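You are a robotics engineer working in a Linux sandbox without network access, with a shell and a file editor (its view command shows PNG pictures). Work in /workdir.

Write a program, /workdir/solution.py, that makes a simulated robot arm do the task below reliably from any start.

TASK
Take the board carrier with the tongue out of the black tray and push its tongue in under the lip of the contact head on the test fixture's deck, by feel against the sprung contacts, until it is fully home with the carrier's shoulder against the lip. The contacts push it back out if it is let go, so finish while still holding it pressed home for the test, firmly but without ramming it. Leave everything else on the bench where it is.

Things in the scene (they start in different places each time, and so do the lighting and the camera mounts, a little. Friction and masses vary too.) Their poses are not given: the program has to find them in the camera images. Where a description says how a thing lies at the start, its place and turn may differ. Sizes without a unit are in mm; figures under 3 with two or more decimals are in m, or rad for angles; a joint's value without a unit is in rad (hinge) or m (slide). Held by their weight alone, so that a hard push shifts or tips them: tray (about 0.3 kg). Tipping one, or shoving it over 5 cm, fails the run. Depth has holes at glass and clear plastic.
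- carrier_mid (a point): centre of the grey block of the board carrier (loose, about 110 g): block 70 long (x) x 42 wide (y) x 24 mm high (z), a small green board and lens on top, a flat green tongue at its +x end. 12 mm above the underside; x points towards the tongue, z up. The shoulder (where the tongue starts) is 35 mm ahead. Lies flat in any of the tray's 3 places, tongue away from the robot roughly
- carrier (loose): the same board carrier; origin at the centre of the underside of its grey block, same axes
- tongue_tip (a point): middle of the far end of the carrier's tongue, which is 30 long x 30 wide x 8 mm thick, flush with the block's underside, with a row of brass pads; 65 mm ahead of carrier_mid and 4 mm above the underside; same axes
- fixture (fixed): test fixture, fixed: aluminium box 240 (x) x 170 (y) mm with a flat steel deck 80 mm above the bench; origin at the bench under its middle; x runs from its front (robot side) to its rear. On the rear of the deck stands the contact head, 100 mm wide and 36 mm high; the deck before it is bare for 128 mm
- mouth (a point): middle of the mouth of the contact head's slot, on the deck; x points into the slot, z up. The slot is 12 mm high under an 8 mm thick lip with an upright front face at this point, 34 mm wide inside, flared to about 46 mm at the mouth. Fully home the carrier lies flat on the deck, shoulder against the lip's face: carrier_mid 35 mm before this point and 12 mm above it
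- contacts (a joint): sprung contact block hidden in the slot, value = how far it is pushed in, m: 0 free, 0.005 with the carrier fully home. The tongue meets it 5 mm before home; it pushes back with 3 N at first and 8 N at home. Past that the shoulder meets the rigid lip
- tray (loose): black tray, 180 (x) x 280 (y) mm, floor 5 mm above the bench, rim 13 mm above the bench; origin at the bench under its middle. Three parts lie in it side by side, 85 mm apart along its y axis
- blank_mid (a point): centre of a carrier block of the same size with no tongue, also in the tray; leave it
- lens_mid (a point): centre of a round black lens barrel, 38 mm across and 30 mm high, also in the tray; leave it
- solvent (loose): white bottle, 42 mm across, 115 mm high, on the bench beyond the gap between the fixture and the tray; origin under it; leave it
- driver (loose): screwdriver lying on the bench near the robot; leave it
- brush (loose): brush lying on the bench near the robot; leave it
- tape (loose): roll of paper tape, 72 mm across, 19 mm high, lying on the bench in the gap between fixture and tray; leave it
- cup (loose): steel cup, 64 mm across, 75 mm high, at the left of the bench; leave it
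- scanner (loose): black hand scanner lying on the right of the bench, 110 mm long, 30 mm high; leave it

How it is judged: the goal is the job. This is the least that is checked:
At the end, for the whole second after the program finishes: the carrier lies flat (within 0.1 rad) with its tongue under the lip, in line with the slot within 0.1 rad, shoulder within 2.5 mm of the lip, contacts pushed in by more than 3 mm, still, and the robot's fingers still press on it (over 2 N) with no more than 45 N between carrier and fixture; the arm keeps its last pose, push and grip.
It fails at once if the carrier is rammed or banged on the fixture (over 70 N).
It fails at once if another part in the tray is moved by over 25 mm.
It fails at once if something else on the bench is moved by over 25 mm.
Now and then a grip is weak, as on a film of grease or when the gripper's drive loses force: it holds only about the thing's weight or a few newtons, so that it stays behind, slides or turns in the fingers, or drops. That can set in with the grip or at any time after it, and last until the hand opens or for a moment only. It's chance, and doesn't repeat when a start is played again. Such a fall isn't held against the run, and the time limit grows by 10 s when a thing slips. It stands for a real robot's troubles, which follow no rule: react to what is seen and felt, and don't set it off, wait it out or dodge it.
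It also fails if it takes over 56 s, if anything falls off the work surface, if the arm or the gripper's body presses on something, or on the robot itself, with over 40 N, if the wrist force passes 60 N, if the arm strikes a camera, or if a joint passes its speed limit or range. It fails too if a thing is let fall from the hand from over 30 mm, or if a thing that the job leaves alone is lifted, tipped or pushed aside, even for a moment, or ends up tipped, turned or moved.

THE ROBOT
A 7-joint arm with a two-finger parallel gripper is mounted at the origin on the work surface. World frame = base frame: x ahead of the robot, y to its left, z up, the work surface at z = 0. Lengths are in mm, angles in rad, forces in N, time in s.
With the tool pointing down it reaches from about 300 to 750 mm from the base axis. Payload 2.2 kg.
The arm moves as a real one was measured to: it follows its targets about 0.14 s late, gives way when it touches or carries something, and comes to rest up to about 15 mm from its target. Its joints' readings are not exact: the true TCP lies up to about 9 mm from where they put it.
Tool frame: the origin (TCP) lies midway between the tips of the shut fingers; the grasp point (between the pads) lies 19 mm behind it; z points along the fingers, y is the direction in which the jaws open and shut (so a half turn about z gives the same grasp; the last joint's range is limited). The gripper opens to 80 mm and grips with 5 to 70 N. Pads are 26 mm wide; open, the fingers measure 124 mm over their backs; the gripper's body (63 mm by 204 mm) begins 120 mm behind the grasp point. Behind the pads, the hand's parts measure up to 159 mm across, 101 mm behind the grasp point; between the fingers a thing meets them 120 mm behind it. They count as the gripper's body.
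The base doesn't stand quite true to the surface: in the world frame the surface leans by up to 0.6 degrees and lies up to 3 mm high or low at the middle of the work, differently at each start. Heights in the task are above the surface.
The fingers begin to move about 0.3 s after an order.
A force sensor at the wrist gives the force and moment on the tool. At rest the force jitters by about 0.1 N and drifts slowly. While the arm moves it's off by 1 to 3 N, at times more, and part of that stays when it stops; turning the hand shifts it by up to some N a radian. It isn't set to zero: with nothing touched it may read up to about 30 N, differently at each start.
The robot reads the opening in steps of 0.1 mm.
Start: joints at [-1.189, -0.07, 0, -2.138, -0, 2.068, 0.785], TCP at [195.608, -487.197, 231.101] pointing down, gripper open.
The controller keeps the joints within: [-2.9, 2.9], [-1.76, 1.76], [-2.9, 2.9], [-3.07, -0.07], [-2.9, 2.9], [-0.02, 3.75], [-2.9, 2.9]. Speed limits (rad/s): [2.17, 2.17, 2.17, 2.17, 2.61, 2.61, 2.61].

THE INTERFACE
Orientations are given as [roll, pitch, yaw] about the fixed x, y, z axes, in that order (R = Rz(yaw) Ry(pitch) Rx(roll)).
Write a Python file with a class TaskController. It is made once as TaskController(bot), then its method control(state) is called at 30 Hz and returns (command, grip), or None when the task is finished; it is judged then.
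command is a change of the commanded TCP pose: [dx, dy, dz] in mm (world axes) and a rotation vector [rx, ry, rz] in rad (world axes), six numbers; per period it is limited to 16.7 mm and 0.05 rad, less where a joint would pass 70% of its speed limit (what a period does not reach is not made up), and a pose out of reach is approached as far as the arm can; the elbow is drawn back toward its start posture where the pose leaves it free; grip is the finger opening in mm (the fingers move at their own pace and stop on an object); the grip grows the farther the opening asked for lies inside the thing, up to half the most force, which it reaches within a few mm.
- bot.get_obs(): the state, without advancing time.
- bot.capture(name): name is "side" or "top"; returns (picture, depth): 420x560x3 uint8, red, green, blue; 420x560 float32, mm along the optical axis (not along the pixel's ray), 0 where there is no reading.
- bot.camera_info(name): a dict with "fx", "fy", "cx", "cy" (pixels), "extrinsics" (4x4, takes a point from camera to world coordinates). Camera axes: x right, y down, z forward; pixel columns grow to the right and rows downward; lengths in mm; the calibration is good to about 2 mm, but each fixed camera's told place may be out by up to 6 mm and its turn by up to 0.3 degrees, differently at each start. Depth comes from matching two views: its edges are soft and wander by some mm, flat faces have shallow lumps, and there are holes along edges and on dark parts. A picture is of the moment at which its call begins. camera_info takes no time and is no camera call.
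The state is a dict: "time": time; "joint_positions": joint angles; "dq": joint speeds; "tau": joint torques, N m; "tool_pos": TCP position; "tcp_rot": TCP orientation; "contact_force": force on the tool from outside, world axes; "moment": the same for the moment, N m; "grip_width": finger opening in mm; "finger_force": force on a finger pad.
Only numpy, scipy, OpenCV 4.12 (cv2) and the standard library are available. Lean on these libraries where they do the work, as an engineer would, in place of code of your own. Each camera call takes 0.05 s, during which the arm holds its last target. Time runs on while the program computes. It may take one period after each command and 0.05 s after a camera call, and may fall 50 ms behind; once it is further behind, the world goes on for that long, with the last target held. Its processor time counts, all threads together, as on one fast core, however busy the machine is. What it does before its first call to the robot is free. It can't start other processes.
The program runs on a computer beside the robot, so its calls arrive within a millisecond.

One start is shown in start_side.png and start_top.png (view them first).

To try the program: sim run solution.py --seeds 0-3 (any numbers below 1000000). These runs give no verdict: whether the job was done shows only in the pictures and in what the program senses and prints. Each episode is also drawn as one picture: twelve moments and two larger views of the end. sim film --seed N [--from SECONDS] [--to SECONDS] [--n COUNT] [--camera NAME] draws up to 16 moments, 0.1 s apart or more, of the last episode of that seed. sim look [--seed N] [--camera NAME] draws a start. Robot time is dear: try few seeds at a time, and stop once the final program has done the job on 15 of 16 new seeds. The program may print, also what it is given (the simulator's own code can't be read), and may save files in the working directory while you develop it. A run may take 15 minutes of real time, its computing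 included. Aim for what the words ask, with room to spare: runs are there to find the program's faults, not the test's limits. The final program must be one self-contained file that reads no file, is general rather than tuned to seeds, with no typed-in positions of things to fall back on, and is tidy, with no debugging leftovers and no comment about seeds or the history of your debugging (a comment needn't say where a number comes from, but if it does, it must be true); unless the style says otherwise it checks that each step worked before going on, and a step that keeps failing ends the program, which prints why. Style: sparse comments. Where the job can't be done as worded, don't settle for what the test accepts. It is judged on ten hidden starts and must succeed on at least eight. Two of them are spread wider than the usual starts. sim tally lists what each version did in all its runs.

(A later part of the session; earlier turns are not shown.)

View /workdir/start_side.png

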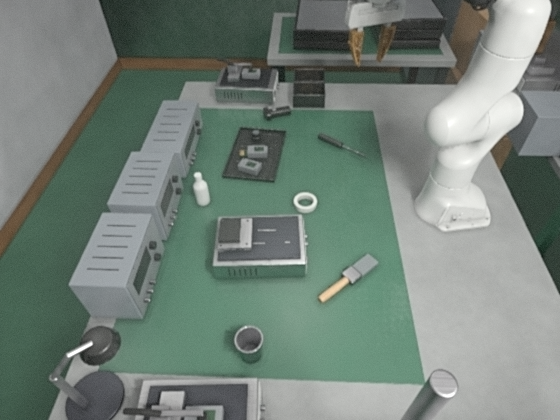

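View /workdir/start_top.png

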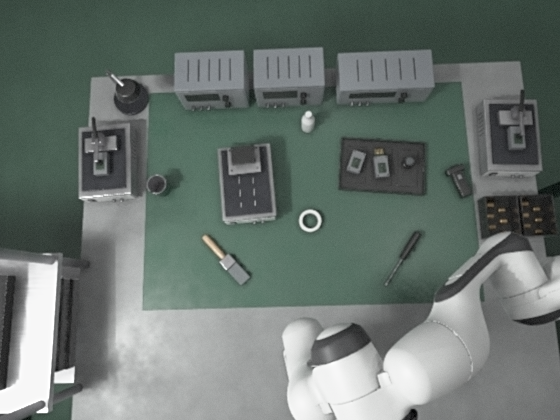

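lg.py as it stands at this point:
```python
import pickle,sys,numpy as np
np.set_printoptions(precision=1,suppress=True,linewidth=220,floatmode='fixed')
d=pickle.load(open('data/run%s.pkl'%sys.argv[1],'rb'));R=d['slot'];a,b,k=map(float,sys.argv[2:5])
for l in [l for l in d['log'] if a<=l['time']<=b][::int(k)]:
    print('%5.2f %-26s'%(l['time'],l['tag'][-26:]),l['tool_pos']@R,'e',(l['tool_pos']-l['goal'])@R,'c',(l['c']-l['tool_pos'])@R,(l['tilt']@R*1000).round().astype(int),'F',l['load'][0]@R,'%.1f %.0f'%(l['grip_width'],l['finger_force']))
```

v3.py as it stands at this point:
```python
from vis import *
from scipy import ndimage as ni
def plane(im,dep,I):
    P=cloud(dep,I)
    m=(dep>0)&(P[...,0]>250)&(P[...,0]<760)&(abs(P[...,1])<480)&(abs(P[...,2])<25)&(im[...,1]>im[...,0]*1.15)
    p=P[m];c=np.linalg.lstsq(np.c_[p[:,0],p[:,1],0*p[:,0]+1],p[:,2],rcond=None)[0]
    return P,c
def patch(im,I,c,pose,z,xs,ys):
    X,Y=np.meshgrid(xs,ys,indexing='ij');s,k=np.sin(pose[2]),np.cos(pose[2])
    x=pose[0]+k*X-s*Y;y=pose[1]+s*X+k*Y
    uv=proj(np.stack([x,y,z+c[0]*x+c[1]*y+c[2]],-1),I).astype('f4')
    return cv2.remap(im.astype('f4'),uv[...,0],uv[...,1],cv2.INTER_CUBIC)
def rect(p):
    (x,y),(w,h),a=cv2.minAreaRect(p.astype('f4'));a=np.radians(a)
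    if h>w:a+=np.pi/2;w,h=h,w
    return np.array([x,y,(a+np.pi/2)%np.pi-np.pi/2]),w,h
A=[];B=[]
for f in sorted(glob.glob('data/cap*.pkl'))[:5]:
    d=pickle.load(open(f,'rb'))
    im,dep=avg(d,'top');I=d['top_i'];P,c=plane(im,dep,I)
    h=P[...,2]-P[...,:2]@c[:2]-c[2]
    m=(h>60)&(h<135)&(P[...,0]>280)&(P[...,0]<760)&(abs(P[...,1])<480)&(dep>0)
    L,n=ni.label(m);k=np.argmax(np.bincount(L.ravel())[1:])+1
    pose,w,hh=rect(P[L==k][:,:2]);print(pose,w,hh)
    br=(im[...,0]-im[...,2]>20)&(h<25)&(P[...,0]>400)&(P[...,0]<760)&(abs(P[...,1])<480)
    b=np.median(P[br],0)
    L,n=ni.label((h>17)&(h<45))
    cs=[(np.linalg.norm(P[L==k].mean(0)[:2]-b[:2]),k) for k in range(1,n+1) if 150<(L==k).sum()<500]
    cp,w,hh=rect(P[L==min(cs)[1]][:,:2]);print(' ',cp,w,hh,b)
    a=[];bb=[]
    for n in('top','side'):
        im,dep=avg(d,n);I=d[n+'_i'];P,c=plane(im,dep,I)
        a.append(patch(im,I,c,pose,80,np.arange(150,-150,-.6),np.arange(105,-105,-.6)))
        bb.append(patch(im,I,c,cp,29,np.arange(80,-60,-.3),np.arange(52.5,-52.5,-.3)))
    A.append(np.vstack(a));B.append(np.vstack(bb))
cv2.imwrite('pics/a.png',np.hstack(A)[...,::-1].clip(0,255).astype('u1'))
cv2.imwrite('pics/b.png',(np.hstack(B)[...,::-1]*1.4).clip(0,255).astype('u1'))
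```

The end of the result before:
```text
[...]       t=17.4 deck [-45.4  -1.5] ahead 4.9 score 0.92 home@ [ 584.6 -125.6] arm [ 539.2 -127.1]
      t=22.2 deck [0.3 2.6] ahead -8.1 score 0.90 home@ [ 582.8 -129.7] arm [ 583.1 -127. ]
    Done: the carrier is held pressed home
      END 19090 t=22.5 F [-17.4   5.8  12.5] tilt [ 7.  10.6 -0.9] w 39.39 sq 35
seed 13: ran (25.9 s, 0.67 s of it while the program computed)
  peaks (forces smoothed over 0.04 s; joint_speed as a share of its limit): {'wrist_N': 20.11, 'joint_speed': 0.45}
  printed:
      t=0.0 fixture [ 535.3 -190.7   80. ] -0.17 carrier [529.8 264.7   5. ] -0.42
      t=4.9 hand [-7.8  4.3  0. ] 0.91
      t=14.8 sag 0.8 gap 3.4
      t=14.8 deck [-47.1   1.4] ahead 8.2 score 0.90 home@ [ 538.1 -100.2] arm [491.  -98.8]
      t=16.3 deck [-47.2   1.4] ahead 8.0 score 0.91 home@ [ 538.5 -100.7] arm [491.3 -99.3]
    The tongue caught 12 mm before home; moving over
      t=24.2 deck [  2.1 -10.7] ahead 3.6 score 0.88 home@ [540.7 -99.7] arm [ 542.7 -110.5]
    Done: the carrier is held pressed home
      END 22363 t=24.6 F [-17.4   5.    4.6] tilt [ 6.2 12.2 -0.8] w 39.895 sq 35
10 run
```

```bash
cd /workdir; cat > rp.py <<'E'
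import pickle,glob,sys,numpy as np,cv2,solution as S
np.set_printoptions(precision=1,suppress=True,linewidth=200)
class Bot:
    def __init__(s,d):s.d=d;s.set(d['looks'][0])
    def set(s,l):s.l=l;s.q={n:[r for m,r in l['shots'] if m==n] for n in('top','side')};s.k=0
    def get_obs(s):return s.l['st']
    def capture(s,n):s.k+=1;return s.q[n][s.k%len(s.q[n])]
    def camera_info(s,n):return s.d['info'][n]
def load(key):
    d=pickle.load(open(f'data/run{key}.pkl','rb'));b=Bot(d);c=S.TaskController(b);c.k=c.survey();return d,b,c
if __name__=='__main__':
  ofit=S.View.fit;last={}
  def fit(s,f,mask,scans,backdrop=None):
    r=ofit(s,f,mask,scans,backdrop);last.update(v=s,f=f,m=mask,p=r[0],sc=r[1]);return r
  S.View.fit=fit;rows=[]
  for key in sys.argv[1:]:
    d,b,c=load(key);row=[]
    L=[l for l in d['looks'] if l['kind']=='deck'];L=L[:2]+L[-1:]
    for l in L:
        b.set(l);c.arm.sense(l['st']);c.deck_z=l['deck_z'];c.tip_gap=l['tip_gap']
        try:print(key,c.look_at_deck(),last['sc'])
        except Exception as e:print(e)
        V=last['v'];u,v=V.project(l['st']['tool_pos']+[0,0,15]).astype(int);K=7
        im=V.rgb*1.4*np.where(last['m'],1,.55)[...,None]
        im=cv2.resize(im[v-22:v+22,u-44:u+38].clip(0,255).astype('u1'),None,fx=K,fy=K,interpolation=cv2.INTER_CUBIC)
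        for q in V.project(last['f'](last['p'])):
            e=np.roll(q,-1,0)-q
            if e[0,0]*e[1,1]<e[0,1]*e[1,0]:cv2.polylines(im,[((q-[u-44,v-22]+.5)*K).astype('i4')],True,(255,0,0),1)
        row.append(im)
    rows.append(np.hstack(row))
  cv2.imwrite('pics/a.png',np.vstack(rows)[...,::-1])
E
ls data; OPENBLAS_NUM_THREADS=1 python3 rp.py 19048 19106 17088 18210 22363 19090; python3 lg.py 22363 16 25 5
```

View /workdir/pics/a.png

```bash
cd /workdir; sim film --seed 8 --from 13 --to 27 --n 8
```

```text
cap0.pkl
cap1.pkl
cap170889.pkl
cap189699.pkl
cap190489.pkl
cap190805.pkl
cap191061.pkl
cap201034.pkl
cap217849.pkl
cap228308.pkl
exp189.pkl
exp192.pkl
exp198.pkl
run17088.pkl
run18210.pkl
run18969.pkl
run19048.pkl
run19080.pkl
run19090.pkl
run19106.pkl
run19291.pkl
run19859.pkl
run20103.pkl
run22363.pkl
run22763.pkl
run22830.pkl
19048 (array([-50.9,   0.9]), np.float64(6.553615103479524)) 0.9434311336787082
19048 (array([-45.6,  -0.5]), np.float64(6.465810313481695)) 0.9403475051081978
19048 (array([ 5. , -1.7]), np.float64(-0.2486301078073767)) 0.5780935520840073
19106 (array([-48.1,   1.4]), np.float64(-2.718970510513378)) 0.9246335802055394
19106 (array([-45. ,  -0.2]), np.float64(-1.2498679614622952)) 0.9207757976854645
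19106 (array([ 0.8, -5.5]), np.float64(3.876904076406717)) 0.9188555871442475
17088 (array([-47.2,   6.8]), np.float64(14.174097982540989)) 0.864812343591003
17088 (array([-47.2,  -0.6]), np.float64(-12.46819670980492)) 0.8701174994384384
17088 (array([-1.6, -2.2]), np.float64(-11.189886716222569)) 0.8239413077238953
18210 (array([-62.1,  11.5]), np.float64(8.207000030330956)) 0.9012634580150707
18210 (array([-41.3, -10.6]), np.float64(1.6888987628104388)) 0.8953529826421455
18210 (array([ 3.7, -3.9]), np.float64(-2.3756529628244207)) 0.7736087119614566
22363 (array([-47.1,   1.4]), np.float64(8.183990844880535)) 0.9004673010628634
22363 (array([-47.2,   1.4]), np.float64(8.032461391438266)) 0.9052787037084268
22363 (array([  2.1, -10.7]), np.float64(3.6497689653696477)) 0.8819984060414061
19090 (array([-54.4,  13.8]), np.float64(6.745618978030196)) 0.9047135778182358
19090 (array([-45.4,  -1.5]), np.float64(4.934018011335753)) 0.9216136704071786
19090 (array([0.3, 2.6]), np.float64(-8.127843233427491)) 0.9008778117193341
16.00 seat.insert.slide_to       [491.3 -99.2  84.5] e [-0.9  1.0  3.0] c [ 4.1 -4.3 -2.3] [ 3 -3 -2] F [-0.1  0.7  2.2] 39.9 35
16.17 seat.insert.slide_to       [491.3 -99.2  84.5] e [-0.8  0.9  3.2] c [ 4.5 -4.7 -2.5] [ 3 -3 -2] F [0.0 0.4 1.7] 39.9 35
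16.51 seat.insert.slide_to       [491.6 -99.6  84.6] e [-4.5  0.7  3.5] c [ 8.6 -5.0 -2.8] [ 3 -4 -2] F [-0.5  0.6  2.2] 39.9 35
16.68 seat.insert.slide_to       [ 494.7 -100.1   84.6] e [-5.7  0.4  3.9] c [ 9.5 -4.8 -3.2] [ 3 -5 -2] F [-0.5  0.4  2.5] 39.9 35
16.84 seat.insert.push           [ 499.7 -100.7   84.5] e [-1.3 -0.3  3.7] c [ 5.2 -4.1 -3.0] [ 2 -7 -1] F [-1.0  0.2  2.8] 39.9 35
17.01 seat.insert.push           [ 501.5 -100.8   84.5] e [-3.2 -0.4  3.6] c [ 7.0 -3.8 -2.9] [ 2 -6  0] F [-0.7 -0.2  2.5] 39.9 35
17.18 seat.insert.push           [ 504.2 -100.5   84.5] e [-4.2 -0.1  3.7] c [ 8.0 -3.9 -3.0] [ 2 -3  1] F [-1.1  0.1  2.1] 39.9 35
17.34 seat.insert.push           [ 508.1 -100.2   84.5] e [-4.0  0.2  3.7] c [ 7.8 -4.3 -3.0] [ 2 -2  4] F [-0.3  0.2  2.2] 39.9 35
17.51 seat.insert.push           [ 512.0 -100.1   84.5] e [-3.7  0.3  3.8] c [ 7.5 -4.6 -3.1] [ 2 -2  5] F [-0.8 -0.2  2.4] 39.9 35
17.68 seat.insert.push           [ 515.4 -100.5   84.5] e [-4.0 -0.1  3.7] c [ 7.8 -4.3 -3.0] [2 0 6] F [-1.3 -0.5  2.3] 39.9 35
17.84 seat.insert.push           [ 518.3 -101.7   84.5] e [-4.7 -1.3  3.7] c [ 8.5 -2.7 -3.0] [2 1 5] F [-2.4 -1.2  2.7] 39.9 35
18.01 seat.insert.push           [ 521.0 -102.8   84.5] e [-5.7 -2.4  3.5] c [ 9.5 -0.6 -2.8] [2 2 4] F [-2.4 -1.8  3.1] 39.9 35
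18.18 seat.insert.push           [ 523.5 -103.7   84.5] e [-6.9 -3.1  3.3] c [10.7  1.6 -2.6] [1 3 3] F [-2.6 -2.8  3.0] 39.9 35
18.34 seat.insert.push           [ 525.7 -104.4   84.4] e [-8.3 -3.5  3.1] c [12.1  3.8 -2.4] [-1  4  0] F [-3.3 -2.5  3.0] 39.9 35
18.51 seat.insert.push           [ 526.6 -104.7   84.5] e [-10.6  -3.3   2.8] c [14.4  5.6 -2.1] [-2  9 -2] F [-4.9 -3.9  3.6] 39.9 35
18.68 seat.insert.push           [ 526.7 -104.6   84.5] e [-13.0  -2.7   2.3] c [16.8  6.7 -1.6] [-2 11 -2] F [-6.0 -4.0  3.8] 39.9 35
18.84 seat.insert.push           [ 526.7 -104.6   84.5] e [-15.1  -2.0   1.8] c [18.9  7.2 -1.1] [-2 12 -2] F [-6.6 -4.2  3.7] 39.9 35
19.01 seat.insert.push           [ 526.7 -104.6   84.5] e [-16.9  -1.3   1.3] c [20.7  7.2 -0.6] [-1 11 -2] F [-7.0 -4.4  3.6] 39.9 35
19.18 seat.insert.push           [ 526.8 -104.6   84.5] e [-18.5  -0.6   0.9] c [22.3  6.7 -0.2] [-1 11 -2] F [-7.4 -4.2  3.6] 39.9 35
19.34 seat.insert.slide_to       [ 526.7 -104.9   84.5] e [4.9 2.7 0.4] c [-3.8 -3.0  0.3] [-1 11 -3] F [-5.4 -0.5  3.8] 39.9 35
19.51 seat.insert.slide_to       [ 527.4 -106.7   84.4] e [ 5.6  0.9 -0.7] c [-5.1 -0.9  1.4] [0 3 1] F [-0.5  0.8  3.8] 39.9 35
19.68 seat.insert.slide_to       [ 528.3 -108.5   84.4] e [ 6.6 -0.8 -1.2] c [-9.2  1.1  1.9] [-1 -5  0] F [0.2 0.9 3.4] 39.9 35
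19.84 seat.insert.slide_to       [ 527.9 -108.5   84.5] e [ 6.1 -0.9 -1.4] c [-11.9   1.6   2.1] [-1 -8  0] F [0.6 0.3 3.2] 39.9 35
20.01 seat.insert.slide_to       [ 525.6 -108.6   84.5] e [ 3.8 -0.9 -1.6] c [-12.0   2.1   2.3] [ 0 -6  0] F [0.9 0.3 2.8] 39.9 35
20.18 seat.insert.slide_to       [ 523.4 -108.3   84.4] e [ 1.6 -0.7 -1.7] c [-11.0   2.2   2.4] [ 0 -5  0] F [ 0.6 -0.5  2.9] 39.9 35
20.34 seat.insert.push           [ 522.5 -107.9   84.4] e [-2.9 -0.3 -1.7] c [-6.5  2.1  2.4] [ 0 -4  0] F [ 0.5 -0.3  2.6] 39.9 35
20.51 seat.insert.push           [ 522.5 -107.9   84.4] e [-6.6 -0.3 -1.8] c [-2.8  2.2  2.5] [ 1 -4  0] F [ 0.3 -0.7  2.9] 39.9 35
20.68 seat.insert.push           [ 522.6 -107.5   84.4] e [-10.2   0.1  -2.0] c [0.8 1.9 2.7] [ 1 -4  0] F [-0.2 -0.8  3.0] 39.9 35
20.84 seat.insert.push           [ 522.9 -106.5   84.6] e [-13.5   1.1  -1.6] c [4.1 0.5 2.3] [ 1 -4  2] F [ 0.1 -0.3  0.3] 39.9 35
21.01 seat.insert.push           [ 523.1 -105.0   84.6] e [-17.0   2.6  -0.4] c [ 7.6 -2.2  1.1] [ 2 -3  5] F [-0.1 -0.0 -0.7] 39.9 35
21.18 seat.insert.push           [ 525.4 -105.3   84.5] e [-18.4   2.3   0.6] c [ 9.0 -3.6  0.1] [ 2 -2  5] F [ 0.0  0.3 -0.3] 39.9 35
21.34 seat.insert.push           [ 526.9 -106.0   84.6] e [-20.6   1.6   1.2] c [11.2 -4.3 -0.5] [3 4 5] F [-1.1  0.3  0.9] 39.9 35
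21.51 seat.insert.push           [ 531.6 -107.8   84.5] e [-19.5  -0.2   2.0] c [10.1 -3.5 -1.3] [2 1 3] F [ 0.2 -0.3 -0.4] 39.9 35
21.68 seat.insert.push           [ 536.5 -109.1   84.5] e [-18.2  -1.5   2.4] c [ 8.8 -2.1 -1.7] [ 1 -2  3] F [-0.3 -0.2  1.7] 39.9 35
21.84 seat.insert.push           [ 537.0 -109.3   84.6] e [-21.5  -1.6   2.1] c [12.1 -1.8 -1.4] [2 4 3] F [-3.2 -0.1  2.8] 39.9 35
22.01 seat.insert.push           [ 537.5 -109.3   84.6] e [-24.7  -1.7   1.9] c [15.2 -1.9 -1.3] [3 8 3] F [-4.0  0.2  3.2] 39.9 35
22.18 seat.insert.push           [ 538.5 -109.3   84.6] e [-27.3  -1.7   1.7] c [17.9 -2.1 -1.0] [ 3 10  3] F [-4.8  0.2  3.3] 39.9 35
22.34 seat.insert.push           [ 539.5 -109.4   84.7] e [-29.9  -1.8   1.2] c [20.5 -2.6 -0.5] [ 4 11  4] F [-6.2  0.4  3.7] 39.9 35
22.51 seat.insert.push           [ 540.5 -109.4   84.7] e [-32.6  -1.8   0.7] c [23.2 -3.3  0.0] [ 4 11  3] F [-7.3  0.6  4.0] 39.9 35
22.68 seat.insert.push           [ 541.6 -109.4   84.7] e [-35.2  -1.8   0.2] c [25.8 -4.2  0.5] [ 4 11  3] F [-8.2  0.8  3.6] 39.9 35
22.84 seat.insert.push           [ 542.2 -109.4   84.7] e [-38.2  -1.8  -0.4] c [28.8 -5.3  1.1] [ 4 12  2] F [-9.3  1.2  4.0] 39.9 35
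23.01 seat.insert.push           [ 542.3 -109.4   84.8] e [-41.6  -1.8  -1.1] c [32.2 -6.7  1.8] [ 4 14  1] F [-10.8   1.5   4.6] 39.9 35
23.18 seat.insert.push           [ 542.4 -109.4   84.8] e [-44.3  -1.9  -1.9] c [34.8 -8.4  2.6] [ 4 15  1] F [-12.1   1.8   4.6] 39.9 35
23.34 seat.insert.push           [ 542.4 -109.4   84.8] e [-46.6  -2.1  -2.7] c [ 37.1 -10.1   3.4] [ 4 15  1] F [-12.5   2.4   4.3] 39.9 35
23.51 seat.insert.push           [ 542.5 -109.5   84.8] e [-48.7  -2.4  -3.3] c [ 39.3 -11.8   4.0] [ 4 15  1] F [-12.9   3.1   4.1] 39.9 35
23.68 seat.insert.push           [ 542.5 -109.5   84.9] e [-50.6  -2.9  -3.9] c [ 41.2 -13.5   4.6] [ 4 15  1] F [-13.2   3.6   3.8] 39.9 35
23.84 seat.insert.push           [ 542.5 -109.6   84.9] e [-52.4  -3.6  -4.4] c [ 42.9 -14.9   5.1] [ 4 14  1] F [-14.0   4.0   3.9] 39.9 35
24.01 seat.insert.push           [ 542.6 -110.1   84.9] e [-53.5  -4.6  -5.0] c [ 44.0 -15.7   5.7] [ 4 14  0] F [-14.9   4.0   3.9] 39.9 35
24.18 seat.insert.push           [ 542.7 -110.5   84.9] e [-54.1  -5.8  -5.5] c [ 44.7 -16.0   6.2] [ 4 13 -1] F [-16.2   4.7   3.9] 39.9 35
24.50 t.insert.confirm_home.wait [ 542.8 -110.5   84.9] e [-54.1  -6.0  -5.6] c [ 44.7 -16.1   6.3] [ 4 13 -1] F [-17.3   4.9   4.4] 39.9 35
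```

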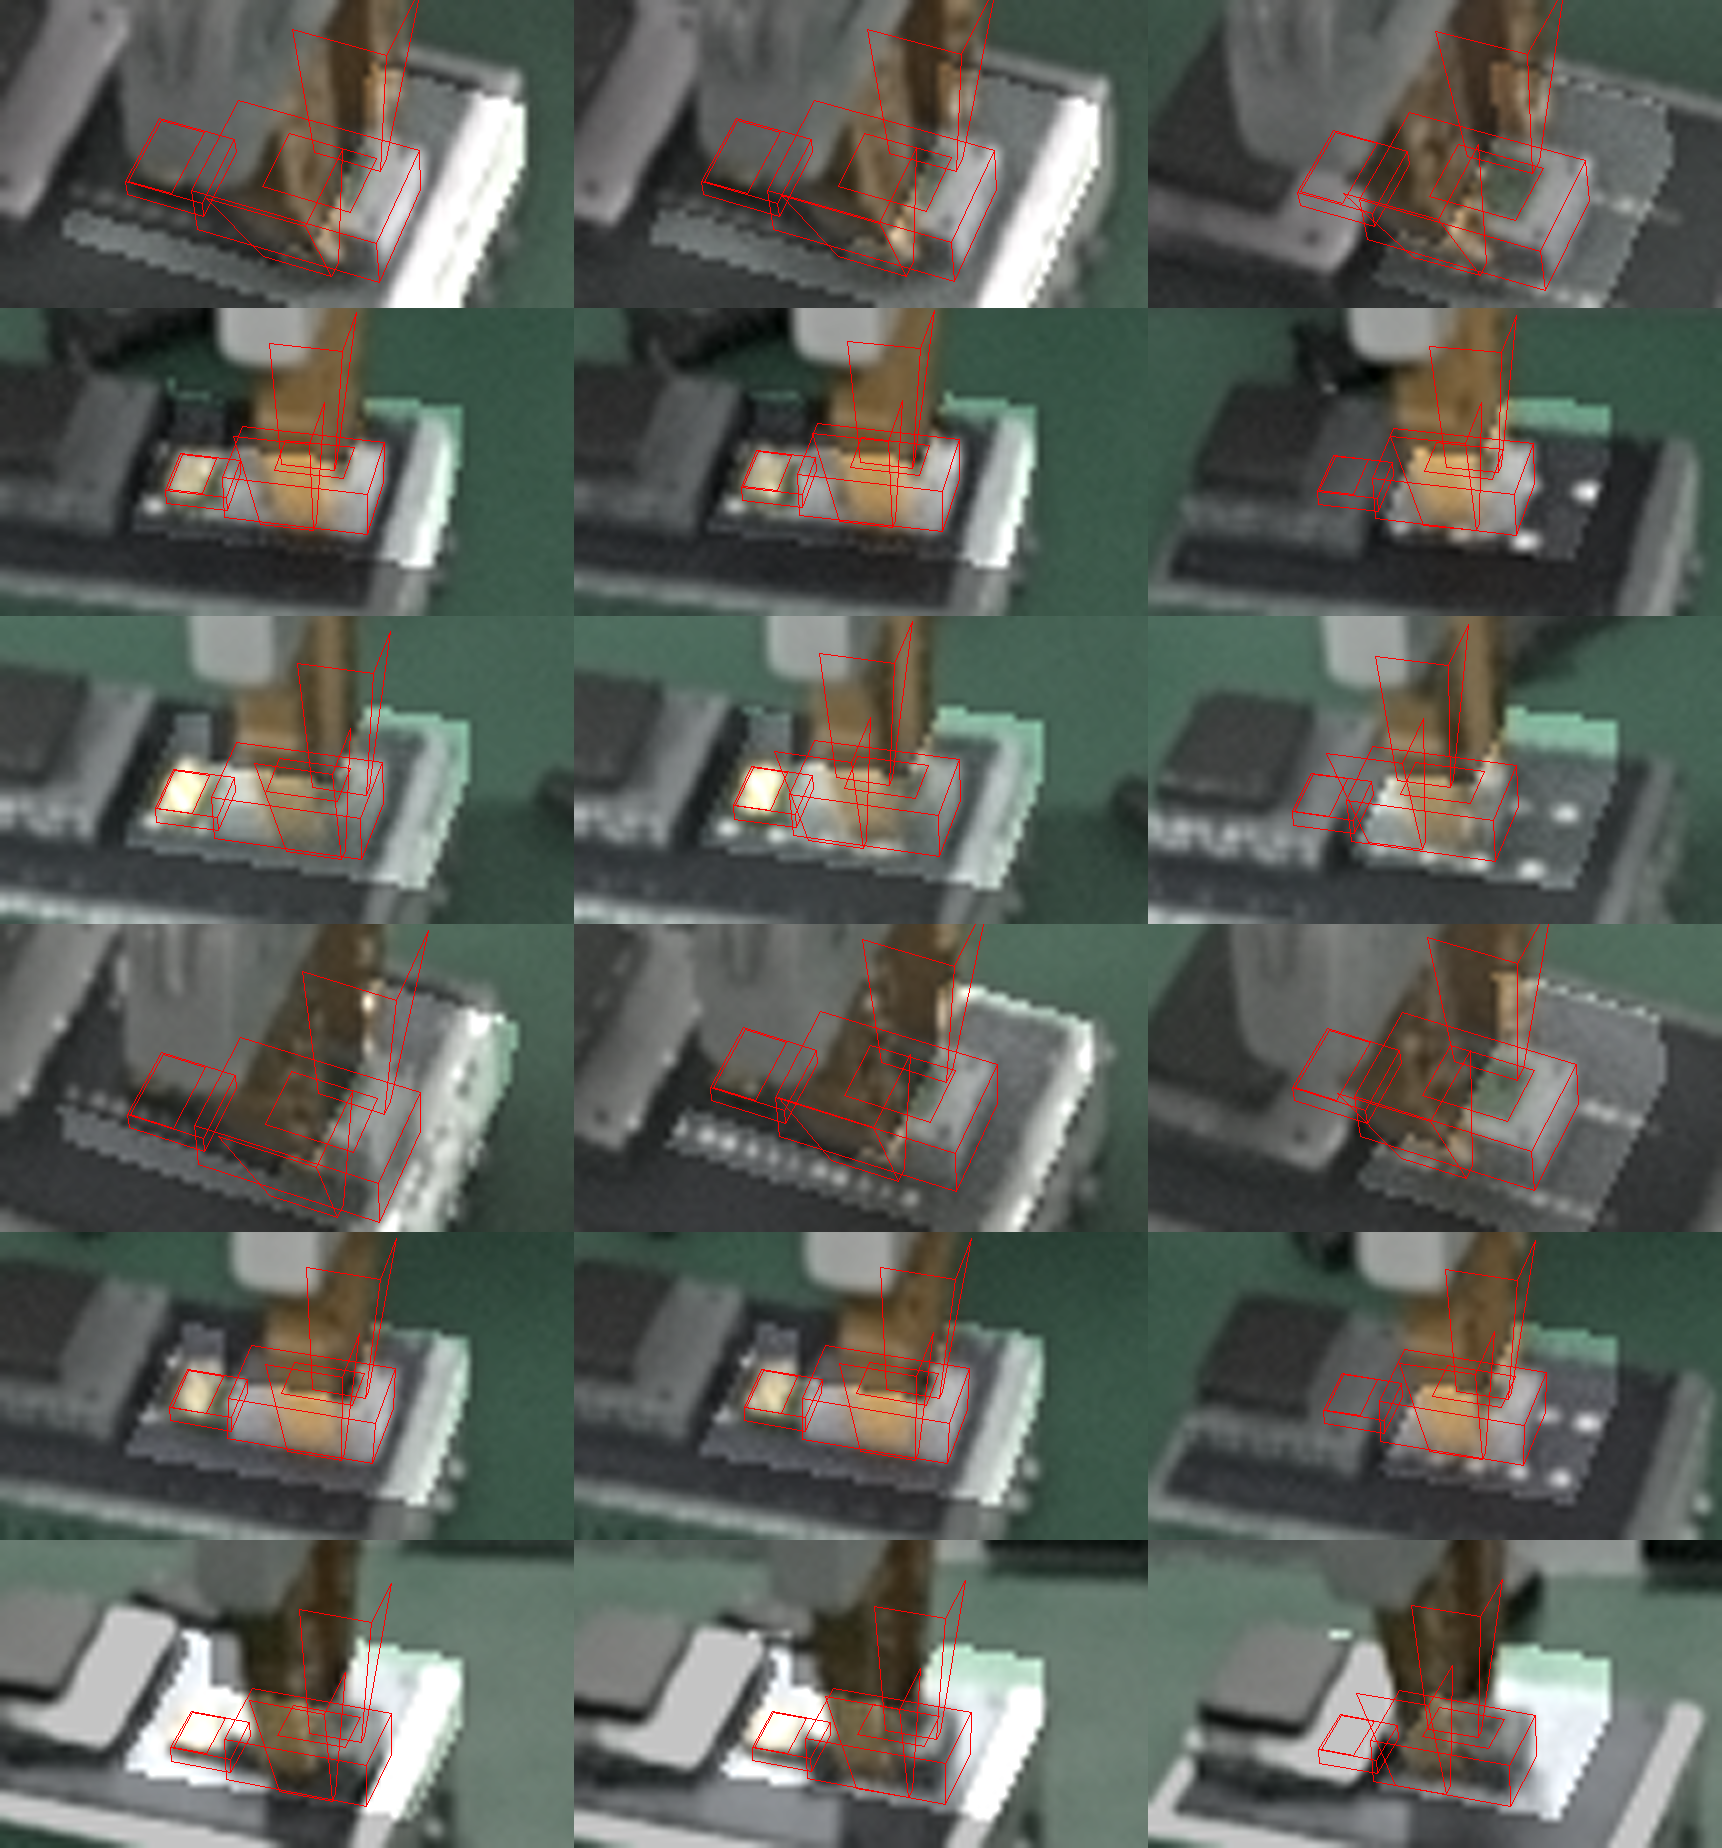

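```text
picture: /workdir/pics/part_0_8.png
```

View /workdir/pics/part_0_8.png

```bash
cd /workdir; cat > rp2.py <<'E'
from rp import *
T=[]
for f in sorted(glob.glob('data/run*.pkl')):
    key=f[8:-4];d,b,c=load(key);V=c.side;F=c.fixture
    u,v=V.project(F.side_pos).astype(int);K=4
    im=cv2.resize((V.rgb[v-40:v+40,u-55:u+55]*1.2).clip(0,255).astype('u1'),None,fx=K,fy=K,interpolation=cv2.INTER_CUBIC)
    for q in V.project(S.place(S.FIXTURE,F.side_pos,F.yaw)):
        e=np.roll(q,-1,0)-q
        if e[0,0]*e[1,1]<e[0,1]*e[1,0]:cv2.polylines(im,[((q-[u-55,v-40]+.5)*K).astype('i4')],True,(255,0,0),1)
    cv2.putText(im,key,(3,18),0,.6,(255,255,0),2);T.append(im)
    print(key,F.pos,2*(F.side_pos-F.pos),2*(c.k.side_pos-c.k.pos),'end-side',(d['log'][-1]['tool_pos']-F.side_pos)@c.slot+[15,0,0])
T+=[T[0]*0]*(-len(T)%4)
cv2.imwrite('pics/b.png',np.vstack([np.hstack(T[i:i+4]) for i in range(0,len(T),4)])[...,::-1])
E
OPENBLAS_NUM_THREADS=1 python3 rp2.py
```

View /workdir/pics/b.png

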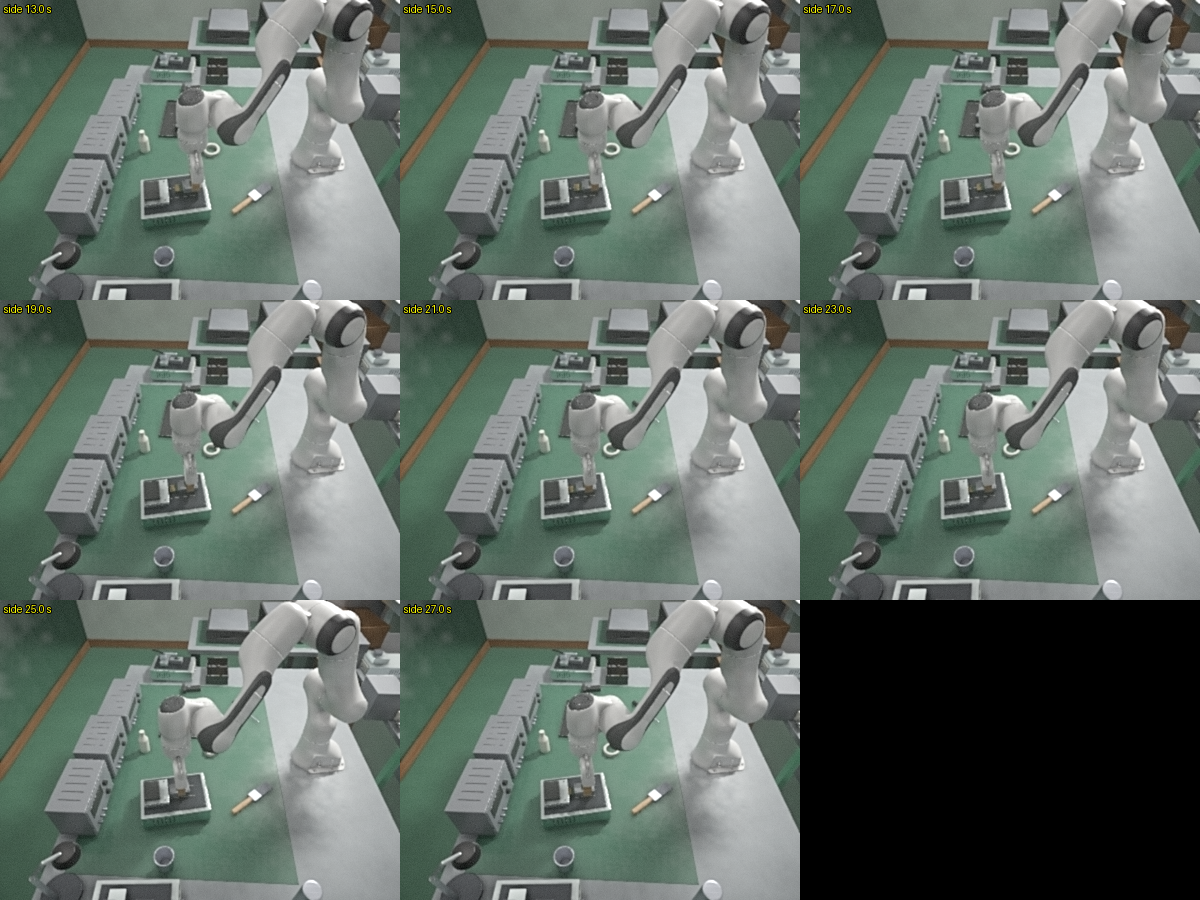

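```text
17088 [ 550.  -198.6   80. ] [2.  5.7 0. ] [2.7 6.7 0. ] end-side [-15.1 -10.5   7. ]
18210 [535.1 231.3  80. ] [12.4  2.9  0. ] [13.2  1.4  0. ] end-side [ 7.7 -7.9  1.5]
18969 [554.9 218.   80. ] [-0.7  7.4  0. ] [0.6 5.8 0. ] end-side [  3.9 -10.7   6.3]
19048 [592.  230.8  80. ] [5.4 5.3 0. ] [9.7 0.5 0. ] end-side [10.5 -5.6 11.6]
19080 [ 533.6 -235.3   80. ] [0.4 4.9 0. ] [ 0.9 10.   0. ] end-side [ 0.1 -7.2  4.2]
19090 [ 555.3 -243.3   80. ] [1.7 8.6 0. ] [-1.9  3.1  0. ] end-side [  2.8 -18.3  10.7]
19106 [ 531.8 -237.6   80. ] [4.4 2.7 0. ] [1.2 2.8 0. ] end-side [ -3.1 -12.2   2.5]
19291 [ 548.8 -231.9   80. ] [  5.9 -14.8   0. ] [ 4.7 -9.4  0. ] end-side [-1.8 -4.4  5.7]
19859 [574.1 212.1  80. ] [-5.3  0.9  0. ] [-3.6 -2.2  0. ] end-side [11.3 -1.9  9.7]
20103 [ 584.4 -193.9   80. ] [-0.9 -0.4  0. ] [-5.   7.2  0. ] end-side [-8.  -5.1  5.6]
22363 [ 535.3 -190.7   80. ] [-7.6  0.1  0. ] [-7.9 -2.1  0. ] end-side [  2.  -11.1   4.9]
22763 [595.3 210.2  80. ] [0.1 9.1 0. ] [2.  6.4 0. ] end-side [  7.4 -12.    7.8]
22830 [566.  219.2  80. ] [2.9 7.6 0. ] [2.9 7.6 0. ] end-side [  1.1 -11.2   7.3]
```

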